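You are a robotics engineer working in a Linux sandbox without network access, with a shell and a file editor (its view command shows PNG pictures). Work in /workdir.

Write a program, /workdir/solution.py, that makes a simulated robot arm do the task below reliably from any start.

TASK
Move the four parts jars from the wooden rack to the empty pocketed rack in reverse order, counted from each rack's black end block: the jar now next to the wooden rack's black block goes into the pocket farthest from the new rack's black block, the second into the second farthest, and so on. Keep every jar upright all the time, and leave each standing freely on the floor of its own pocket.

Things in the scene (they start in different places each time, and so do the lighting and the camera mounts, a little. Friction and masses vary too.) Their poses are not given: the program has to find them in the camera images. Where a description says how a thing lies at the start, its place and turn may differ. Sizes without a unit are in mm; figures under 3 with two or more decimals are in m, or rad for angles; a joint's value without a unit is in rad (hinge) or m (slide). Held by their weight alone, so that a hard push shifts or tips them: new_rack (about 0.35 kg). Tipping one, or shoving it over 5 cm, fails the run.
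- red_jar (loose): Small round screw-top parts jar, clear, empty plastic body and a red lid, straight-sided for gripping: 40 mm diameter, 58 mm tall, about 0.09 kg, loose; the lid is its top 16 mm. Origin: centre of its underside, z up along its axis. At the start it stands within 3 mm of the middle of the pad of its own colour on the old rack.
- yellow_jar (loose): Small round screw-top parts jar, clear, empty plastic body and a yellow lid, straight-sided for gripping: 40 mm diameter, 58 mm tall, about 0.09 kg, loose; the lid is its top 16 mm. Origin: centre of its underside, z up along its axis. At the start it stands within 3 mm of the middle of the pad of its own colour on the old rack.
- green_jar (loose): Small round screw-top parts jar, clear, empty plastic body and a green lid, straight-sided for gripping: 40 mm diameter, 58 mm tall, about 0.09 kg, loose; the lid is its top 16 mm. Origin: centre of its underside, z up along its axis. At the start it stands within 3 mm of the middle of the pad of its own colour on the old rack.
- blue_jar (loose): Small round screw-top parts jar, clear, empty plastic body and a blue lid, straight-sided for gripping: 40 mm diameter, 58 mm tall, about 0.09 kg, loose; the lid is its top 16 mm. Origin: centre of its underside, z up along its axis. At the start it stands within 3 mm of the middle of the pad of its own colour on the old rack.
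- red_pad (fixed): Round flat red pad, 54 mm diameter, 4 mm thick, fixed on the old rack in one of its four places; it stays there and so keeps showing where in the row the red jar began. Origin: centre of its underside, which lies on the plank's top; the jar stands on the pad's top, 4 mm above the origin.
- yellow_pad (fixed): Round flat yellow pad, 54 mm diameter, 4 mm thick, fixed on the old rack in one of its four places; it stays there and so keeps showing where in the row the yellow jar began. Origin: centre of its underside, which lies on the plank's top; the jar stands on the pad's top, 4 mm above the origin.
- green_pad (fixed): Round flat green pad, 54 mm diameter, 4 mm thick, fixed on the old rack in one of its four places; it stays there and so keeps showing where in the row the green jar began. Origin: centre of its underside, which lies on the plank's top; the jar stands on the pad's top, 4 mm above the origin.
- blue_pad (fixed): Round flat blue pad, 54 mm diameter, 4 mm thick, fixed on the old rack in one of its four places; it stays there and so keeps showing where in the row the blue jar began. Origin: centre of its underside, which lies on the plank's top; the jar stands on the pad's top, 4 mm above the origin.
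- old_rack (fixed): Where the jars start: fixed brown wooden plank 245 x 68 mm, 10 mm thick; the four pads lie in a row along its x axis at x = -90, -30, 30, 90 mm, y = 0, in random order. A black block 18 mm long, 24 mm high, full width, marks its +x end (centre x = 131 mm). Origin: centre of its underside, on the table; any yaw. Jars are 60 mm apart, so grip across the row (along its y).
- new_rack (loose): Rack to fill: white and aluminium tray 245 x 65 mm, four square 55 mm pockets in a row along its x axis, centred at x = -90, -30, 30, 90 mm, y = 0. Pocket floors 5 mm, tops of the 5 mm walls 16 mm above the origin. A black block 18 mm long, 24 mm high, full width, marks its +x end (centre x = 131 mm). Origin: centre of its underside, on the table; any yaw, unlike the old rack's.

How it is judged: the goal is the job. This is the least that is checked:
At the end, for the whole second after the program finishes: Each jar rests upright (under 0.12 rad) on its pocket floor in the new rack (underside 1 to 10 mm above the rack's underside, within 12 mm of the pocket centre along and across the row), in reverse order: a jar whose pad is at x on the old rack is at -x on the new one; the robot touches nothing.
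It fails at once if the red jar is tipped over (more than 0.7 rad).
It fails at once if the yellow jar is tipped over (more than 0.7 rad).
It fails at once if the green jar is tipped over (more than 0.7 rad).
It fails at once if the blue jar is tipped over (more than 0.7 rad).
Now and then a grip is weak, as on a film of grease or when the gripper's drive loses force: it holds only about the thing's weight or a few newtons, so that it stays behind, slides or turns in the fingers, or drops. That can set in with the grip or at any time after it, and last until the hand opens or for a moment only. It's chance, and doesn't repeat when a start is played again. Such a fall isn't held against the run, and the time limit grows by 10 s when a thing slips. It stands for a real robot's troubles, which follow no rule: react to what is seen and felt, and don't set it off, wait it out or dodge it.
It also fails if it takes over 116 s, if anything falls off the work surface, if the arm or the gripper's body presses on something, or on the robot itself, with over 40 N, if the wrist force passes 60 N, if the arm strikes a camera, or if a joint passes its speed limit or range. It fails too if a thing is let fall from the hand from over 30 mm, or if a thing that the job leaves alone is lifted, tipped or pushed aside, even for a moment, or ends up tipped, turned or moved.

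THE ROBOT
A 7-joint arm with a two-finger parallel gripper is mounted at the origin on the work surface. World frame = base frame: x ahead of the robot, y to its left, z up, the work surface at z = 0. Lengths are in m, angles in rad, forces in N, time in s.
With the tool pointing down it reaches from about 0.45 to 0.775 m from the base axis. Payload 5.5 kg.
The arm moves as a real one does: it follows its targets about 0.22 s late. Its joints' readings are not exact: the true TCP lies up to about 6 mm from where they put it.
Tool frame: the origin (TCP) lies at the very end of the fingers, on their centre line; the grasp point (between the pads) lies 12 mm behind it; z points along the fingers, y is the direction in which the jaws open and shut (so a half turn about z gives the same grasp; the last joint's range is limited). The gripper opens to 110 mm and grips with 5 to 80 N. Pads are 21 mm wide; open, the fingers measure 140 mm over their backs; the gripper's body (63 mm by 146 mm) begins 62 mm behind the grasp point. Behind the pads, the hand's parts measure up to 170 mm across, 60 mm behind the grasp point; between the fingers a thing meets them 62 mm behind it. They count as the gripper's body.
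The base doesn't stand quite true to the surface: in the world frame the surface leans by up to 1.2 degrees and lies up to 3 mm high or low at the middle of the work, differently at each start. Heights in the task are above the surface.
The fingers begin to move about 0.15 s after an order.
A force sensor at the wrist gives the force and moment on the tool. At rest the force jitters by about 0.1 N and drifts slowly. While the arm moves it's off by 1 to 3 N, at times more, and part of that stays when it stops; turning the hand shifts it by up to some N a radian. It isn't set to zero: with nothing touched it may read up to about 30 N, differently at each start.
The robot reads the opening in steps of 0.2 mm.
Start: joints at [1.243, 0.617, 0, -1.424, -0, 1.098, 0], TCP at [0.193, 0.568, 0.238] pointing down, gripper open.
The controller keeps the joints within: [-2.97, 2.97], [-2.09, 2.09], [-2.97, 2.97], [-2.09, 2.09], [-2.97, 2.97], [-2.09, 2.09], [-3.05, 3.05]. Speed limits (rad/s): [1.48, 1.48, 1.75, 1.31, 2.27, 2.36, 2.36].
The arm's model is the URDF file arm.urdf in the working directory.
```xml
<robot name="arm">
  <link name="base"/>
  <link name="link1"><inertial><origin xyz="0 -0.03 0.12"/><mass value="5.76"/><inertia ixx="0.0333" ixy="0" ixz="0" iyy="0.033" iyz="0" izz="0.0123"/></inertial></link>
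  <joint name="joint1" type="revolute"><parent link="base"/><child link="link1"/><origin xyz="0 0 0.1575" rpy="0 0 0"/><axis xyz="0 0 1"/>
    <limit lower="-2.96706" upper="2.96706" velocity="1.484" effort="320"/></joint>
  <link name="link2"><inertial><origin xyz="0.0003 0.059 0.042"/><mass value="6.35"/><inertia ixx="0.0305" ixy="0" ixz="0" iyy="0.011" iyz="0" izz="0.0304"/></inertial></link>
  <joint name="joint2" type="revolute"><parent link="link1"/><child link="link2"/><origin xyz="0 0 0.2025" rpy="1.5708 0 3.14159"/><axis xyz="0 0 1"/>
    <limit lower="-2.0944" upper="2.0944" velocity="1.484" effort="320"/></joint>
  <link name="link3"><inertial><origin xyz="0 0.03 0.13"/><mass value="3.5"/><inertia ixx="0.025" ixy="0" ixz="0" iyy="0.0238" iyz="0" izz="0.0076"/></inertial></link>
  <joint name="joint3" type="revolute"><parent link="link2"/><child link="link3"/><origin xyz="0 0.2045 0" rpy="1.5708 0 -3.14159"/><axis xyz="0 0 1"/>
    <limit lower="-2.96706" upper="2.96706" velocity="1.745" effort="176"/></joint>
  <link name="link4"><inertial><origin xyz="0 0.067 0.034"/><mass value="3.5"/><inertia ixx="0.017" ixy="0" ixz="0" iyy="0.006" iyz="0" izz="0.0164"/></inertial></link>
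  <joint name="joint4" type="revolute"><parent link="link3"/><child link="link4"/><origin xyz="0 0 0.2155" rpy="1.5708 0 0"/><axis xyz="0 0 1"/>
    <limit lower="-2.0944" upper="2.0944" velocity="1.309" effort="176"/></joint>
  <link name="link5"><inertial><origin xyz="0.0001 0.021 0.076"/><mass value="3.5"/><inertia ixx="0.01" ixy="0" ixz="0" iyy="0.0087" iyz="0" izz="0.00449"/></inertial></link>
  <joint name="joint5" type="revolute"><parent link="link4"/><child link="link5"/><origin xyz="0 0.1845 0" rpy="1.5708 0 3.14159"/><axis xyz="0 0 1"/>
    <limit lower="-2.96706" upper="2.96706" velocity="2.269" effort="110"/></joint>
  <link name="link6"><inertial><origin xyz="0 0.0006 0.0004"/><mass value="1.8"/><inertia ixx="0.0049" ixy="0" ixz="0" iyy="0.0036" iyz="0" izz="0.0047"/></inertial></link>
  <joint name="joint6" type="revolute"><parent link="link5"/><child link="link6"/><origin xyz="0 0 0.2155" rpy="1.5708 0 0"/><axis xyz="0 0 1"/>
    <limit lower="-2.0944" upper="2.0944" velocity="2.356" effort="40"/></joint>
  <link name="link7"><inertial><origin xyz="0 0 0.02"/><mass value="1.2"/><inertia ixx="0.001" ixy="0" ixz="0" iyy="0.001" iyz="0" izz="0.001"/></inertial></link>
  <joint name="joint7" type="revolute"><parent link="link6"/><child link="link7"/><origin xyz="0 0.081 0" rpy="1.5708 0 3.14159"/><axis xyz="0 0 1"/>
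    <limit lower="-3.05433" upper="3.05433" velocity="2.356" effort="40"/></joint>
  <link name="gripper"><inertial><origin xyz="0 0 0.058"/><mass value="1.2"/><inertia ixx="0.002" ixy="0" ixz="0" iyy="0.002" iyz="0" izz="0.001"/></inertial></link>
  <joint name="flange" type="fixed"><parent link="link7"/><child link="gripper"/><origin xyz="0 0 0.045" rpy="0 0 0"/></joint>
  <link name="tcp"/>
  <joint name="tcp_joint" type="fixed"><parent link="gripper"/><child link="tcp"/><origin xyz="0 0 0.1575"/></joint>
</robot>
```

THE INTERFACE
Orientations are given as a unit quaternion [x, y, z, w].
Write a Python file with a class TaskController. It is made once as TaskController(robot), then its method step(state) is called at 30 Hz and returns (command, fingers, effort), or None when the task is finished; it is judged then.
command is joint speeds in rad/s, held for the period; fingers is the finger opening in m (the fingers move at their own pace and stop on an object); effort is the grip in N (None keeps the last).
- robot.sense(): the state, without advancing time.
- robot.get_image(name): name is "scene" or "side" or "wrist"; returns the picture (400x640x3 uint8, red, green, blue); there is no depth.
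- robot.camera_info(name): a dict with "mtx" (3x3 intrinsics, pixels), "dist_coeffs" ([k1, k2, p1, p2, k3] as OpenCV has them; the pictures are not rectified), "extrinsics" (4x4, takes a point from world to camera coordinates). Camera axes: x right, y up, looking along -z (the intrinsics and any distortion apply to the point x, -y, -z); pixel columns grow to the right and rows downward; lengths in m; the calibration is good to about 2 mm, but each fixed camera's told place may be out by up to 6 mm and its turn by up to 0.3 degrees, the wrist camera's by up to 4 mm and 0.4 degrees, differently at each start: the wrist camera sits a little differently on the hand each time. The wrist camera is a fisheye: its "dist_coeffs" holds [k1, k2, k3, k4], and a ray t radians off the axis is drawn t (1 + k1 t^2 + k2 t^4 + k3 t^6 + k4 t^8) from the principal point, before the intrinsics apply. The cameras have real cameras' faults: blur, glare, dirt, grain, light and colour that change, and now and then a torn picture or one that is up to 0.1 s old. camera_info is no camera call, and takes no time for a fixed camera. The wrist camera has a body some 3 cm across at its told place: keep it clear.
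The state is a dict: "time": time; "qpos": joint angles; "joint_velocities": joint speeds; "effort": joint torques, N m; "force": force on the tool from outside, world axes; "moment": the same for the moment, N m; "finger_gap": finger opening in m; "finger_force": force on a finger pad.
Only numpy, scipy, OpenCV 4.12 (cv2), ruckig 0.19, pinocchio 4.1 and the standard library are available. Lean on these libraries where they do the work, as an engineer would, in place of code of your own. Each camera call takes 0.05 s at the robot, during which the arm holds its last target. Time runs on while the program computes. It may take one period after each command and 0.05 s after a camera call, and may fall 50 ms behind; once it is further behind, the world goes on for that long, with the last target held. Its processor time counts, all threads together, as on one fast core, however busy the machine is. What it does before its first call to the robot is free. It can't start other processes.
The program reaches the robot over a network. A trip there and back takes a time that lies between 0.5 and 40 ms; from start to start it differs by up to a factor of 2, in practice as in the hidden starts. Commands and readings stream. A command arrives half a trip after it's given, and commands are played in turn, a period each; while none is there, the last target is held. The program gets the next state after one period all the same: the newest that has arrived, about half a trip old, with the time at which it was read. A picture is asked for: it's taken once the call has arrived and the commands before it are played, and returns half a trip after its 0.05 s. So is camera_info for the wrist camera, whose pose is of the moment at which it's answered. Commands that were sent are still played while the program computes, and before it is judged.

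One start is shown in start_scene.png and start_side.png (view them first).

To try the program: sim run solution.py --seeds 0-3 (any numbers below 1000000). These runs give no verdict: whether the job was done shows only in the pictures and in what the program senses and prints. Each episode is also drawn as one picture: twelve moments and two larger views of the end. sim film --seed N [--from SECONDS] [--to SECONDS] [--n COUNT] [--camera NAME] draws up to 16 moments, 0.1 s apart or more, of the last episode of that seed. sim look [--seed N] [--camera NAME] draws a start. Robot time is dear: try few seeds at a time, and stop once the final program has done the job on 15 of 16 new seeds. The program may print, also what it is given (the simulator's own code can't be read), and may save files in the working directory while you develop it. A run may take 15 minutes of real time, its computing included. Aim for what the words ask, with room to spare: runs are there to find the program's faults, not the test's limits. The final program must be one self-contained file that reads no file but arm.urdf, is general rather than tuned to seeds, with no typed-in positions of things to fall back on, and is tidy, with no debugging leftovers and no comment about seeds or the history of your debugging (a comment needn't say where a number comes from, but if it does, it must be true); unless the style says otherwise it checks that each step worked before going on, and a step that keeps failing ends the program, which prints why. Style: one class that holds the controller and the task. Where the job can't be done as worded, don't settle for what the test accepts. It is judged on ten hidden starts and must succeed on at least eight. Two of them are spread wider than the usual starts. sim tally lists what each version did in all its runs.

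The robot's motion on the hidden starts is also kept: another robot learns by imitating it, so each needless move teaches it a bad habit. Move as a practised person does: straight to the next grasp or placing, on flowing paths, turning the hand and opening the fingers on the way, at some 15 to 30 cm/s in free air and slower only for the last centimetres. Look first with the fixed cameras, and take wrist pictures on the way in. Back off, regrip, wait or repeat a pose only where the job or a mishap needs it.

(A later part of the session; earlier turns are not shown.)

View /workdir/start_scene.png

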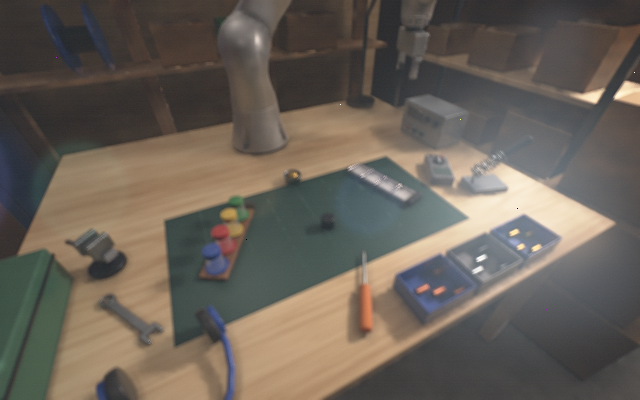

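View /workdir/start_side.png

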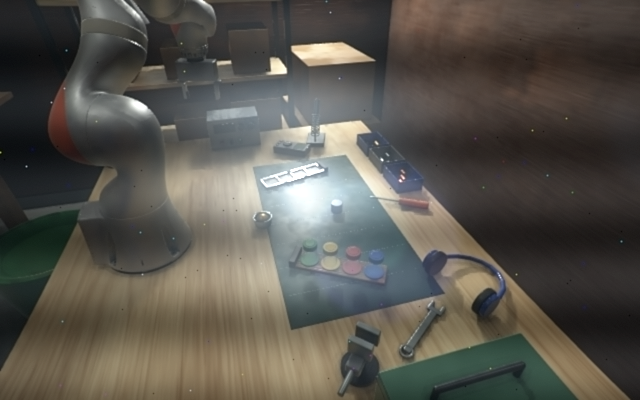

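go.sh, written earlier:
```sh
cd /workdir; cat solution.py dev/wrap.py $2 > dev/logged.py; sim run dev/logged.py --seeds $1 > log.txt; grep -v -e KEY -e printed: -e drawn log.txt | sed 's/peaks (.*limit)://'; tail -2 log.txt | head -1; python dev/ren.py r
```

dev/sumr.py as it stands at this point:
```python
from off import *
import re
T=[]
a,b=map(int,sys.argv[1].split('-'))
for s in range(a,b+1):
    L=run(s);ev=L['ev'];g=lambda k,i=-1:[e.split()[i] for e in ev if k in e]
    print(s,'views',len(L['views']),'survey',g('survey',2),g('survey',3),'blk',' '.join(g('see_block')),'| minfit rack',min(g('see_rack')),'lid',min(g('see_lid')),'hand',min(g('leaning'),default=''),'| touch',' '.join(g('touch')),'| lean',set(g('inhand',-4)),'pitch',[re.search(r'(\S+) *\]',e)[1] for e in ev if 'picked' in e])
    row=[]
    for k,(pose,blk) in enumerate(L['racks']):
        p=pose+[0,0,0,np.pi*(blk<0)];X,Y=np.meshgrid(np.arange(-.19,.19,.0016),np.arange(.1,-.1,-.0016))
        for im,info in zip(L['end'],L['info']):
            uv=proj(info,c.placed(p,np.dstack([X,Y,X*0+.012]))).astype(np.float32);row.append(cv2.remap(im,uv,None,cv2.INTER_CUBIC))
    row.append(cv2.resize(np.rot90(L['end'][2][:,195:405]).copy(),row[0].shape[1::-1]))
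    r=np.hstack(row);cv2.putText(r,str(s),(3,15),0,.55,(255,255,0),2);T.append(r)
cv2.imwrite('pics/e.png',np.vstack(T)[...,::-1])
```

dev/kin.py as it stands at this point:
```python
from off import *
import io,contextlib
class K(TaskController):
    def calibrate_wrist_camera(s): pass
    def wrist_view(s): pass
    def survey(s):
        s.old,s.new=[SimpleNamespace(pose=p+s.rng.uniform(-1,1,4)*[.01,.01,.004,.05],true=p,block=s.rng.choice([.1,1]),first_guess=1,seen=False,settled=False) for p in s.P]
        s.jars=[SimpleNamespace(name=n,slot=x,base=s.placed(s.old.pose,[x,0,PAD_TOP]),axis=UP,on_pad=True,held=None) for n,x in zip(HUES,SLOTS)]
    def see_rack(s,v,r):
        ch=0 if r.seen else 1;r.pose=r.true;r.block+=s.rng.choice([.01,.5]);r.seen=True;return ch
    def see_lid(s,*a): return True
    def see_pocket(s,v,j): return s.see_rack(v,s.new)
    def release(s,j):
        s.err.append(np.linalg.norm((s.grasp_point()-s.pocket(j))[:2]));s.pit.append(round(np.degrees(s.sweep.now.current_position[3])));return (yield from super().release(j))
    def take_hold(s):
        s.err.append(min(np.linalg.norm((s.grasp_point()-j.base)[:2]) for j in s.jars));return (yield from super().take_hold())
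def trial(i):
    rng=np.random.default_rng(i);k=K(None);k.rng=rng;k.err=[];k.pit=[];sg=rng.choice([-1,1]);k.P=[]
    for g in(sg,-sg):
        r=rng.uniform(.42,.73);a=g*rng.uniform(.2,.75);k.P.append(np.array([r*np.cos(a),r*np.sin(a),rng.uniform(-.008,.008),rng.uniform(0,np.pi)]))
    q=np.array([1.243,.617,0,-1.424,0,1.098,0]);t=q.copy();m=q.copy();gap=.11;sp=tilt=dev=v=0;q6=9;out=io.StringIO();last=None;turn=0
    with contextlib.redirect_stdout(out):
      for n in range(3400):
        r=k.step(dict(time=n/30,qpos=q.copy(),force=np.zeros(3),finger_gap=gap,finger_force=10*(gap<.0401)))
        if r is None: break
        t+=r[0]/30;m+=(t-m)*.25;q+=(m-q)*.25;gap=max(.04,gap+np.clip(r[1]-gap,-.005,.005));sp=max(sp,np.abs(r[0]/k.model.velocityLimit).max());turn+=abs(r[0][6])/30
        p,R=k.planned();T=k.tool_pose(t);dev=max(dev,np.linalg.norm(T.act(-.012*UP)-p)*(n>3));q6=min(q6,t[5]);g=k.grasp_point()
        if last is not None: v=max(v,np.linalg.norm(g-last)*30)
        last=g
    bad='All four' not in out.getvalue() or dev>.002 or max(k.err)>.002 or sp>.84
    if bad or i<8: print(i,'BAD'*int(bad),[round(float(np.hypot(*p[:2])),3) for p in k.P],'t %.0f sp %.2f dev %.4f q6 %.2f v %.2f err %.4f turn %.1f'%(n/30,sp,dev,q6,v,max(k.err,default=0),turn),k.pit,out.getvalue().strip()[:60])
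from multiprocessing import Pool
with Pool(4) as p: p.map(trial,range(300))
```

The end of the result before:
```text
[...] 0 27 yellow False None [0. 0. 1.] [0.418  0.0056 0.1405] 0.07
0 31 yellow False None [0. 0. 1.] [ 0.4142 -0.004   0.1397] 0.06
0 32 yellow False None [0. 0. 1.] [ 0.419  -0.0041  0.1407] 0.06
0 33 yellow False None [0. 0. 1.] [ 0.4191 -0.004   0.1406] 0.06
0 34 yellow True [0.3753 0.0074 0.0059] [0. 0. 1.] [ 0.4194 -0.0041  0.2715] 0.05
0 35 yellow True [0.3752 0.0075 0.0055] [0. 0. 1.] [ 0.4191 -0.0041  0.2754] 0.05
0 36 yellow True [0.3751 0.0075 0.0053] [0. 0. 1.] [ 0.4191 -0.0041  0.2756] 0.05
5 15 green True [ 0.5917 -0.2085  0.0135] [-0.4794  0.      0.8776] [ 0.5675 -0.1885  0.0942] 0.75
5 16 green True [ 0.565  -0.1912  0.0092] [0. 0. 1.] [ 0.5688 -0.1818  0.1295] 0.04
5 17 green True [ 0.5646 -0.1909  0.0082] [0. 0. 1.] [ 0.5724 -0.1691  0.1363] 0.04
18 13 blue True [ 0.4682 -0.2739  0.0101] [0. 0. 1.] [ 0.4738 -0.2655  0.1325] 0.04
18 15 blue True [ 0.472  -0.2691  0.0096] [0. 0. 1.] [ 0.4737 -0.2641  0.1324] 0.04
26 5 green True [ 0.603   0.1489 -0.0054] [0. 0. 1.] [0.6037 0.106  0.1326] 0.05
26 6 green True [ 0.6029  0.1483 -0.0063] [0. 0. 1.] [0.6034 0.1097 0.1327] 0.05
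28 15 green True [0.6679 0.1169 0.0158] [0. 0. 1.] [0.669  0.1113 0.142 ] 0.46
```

```bash
cd /workdir; sed -i 's/finger_force=10\*/finger_force=20*/' dev/kin.py; OMP_NUM_THREADS=1 python dev/kin.py | grep -e BAD -e rror | head -20; cat > dev/multi.sh <<'E'
cd /workdir; for s in "$@"; do bash dev/go.sh $s $X | grep -v -e "1 run" -e drawn; python dev/sumr.py $s-$s; cp pics/e.png pics/e$s.png; done; python -c "
import cv2,numpy as np,sys
cv2.imwrite('pics/e.png',np.vstack([cv2.imread(f'pics/e{s}.png') for s in sys.argv[1:]]))" "$@"
E
bash dev/multi.sh 0 10 28 22 29
```

View /workdir/pics/e.png

```text
seed 0: ran (36.29 s, 0.47 s of it while the program computed)
   {'wrist_N': 14.51, 'joint_speed': 0.38}
    All four jars stand in their pockets.
0 views 17 survey ['-0.33'] ['0.13'] blk 0.56 0.55 0.19 0.18 | minfit rack 0.36 lid 0.26 hand 0.32 | touch -3.8 -1.1 -1.8 0.0 | lean {'-0.00', '0.00'} pitch ['0.', '-0.', '-0.', '-0.']
seed 10: ran (34.53 s, 0.17 s of it while the program computed)
   {'wrist_N': 14.63, 'joint_speed': 0.47}
    The grip is weak; gripping again.
    All four jars stand in their pockets.
10 views 17 survey ['-0.32'] ['0.18'] blk 0.39 0.43 0.22 0.21 | minfit rack 0.59 lid 0.41 hand 0.50 | touch -0.9 -0.5 0.7 0.7 | lean {'-0.00', '0.00'} pitch ['0.', '-0.', '-0.', '0.']
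seed 28: ran (36.68 s, 0.33 s of it while the program computed)
   {'wrist_N': 16.94, 'joint_speed': 0.64}
    It is not clear which end has the black block; taking a better look.
    All four jars stand in their pockets.
28 views 22 survey ['-0.08'] ['0.58'] blk 0.20 0.26 0.01 0.22 0.08 0.22 0.05 0.01 0.01 0.02 | minfit rack 0.46 lid 0.29 hand 0.31 | touch -1.2 -0.3 -1.2 -0.7 | lean {'-0.00', '0.00'} pitch ['-0.', '-0.', '-0.', '6.']
seed 22: ran (35.28 s, 0.25 s of it while the program computed)
   {'wrist_N': 14.96, 'joint_speed': 0.53}
    All four jars stand in their pockets.
22 views 18 survey ['0.38'] ['0.00'] blk 0.10 0.02 0.34 0.49 0.47 | minfit rack 0.49 lid 0.42 hand 0.46 | touch 0.1 -0.2 2.2 -0.9 | lean {'0.00', '-0.00'} pitch ['0.', '-0.', '-0.', '0.']
seed 29: ran (46.23 s, 0.2 s of it while the program computed)
   {'wrist_N': 14.18, 'joint_speed': 0.68}
    It is not clear which end has the black block; taking a better look.
    It is not clear which end has the black block; taking a better look.
    All four jars stand in their pockets.
29 views 25 survey ['-0.32'] ['0.03'] blk 0.13 0.09 0.06 0.27 0.10 0.22 0.12 0.22 0.03 -0.01 -0.00 0.02 | minfit rack 0.35 lid 0.20 hand 0.24 | touch -0.2 1.5 1.6 -0.6 | lean {'0.00', '-0.00'} pitch ['0.', '0.', '0.', '0.']
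```

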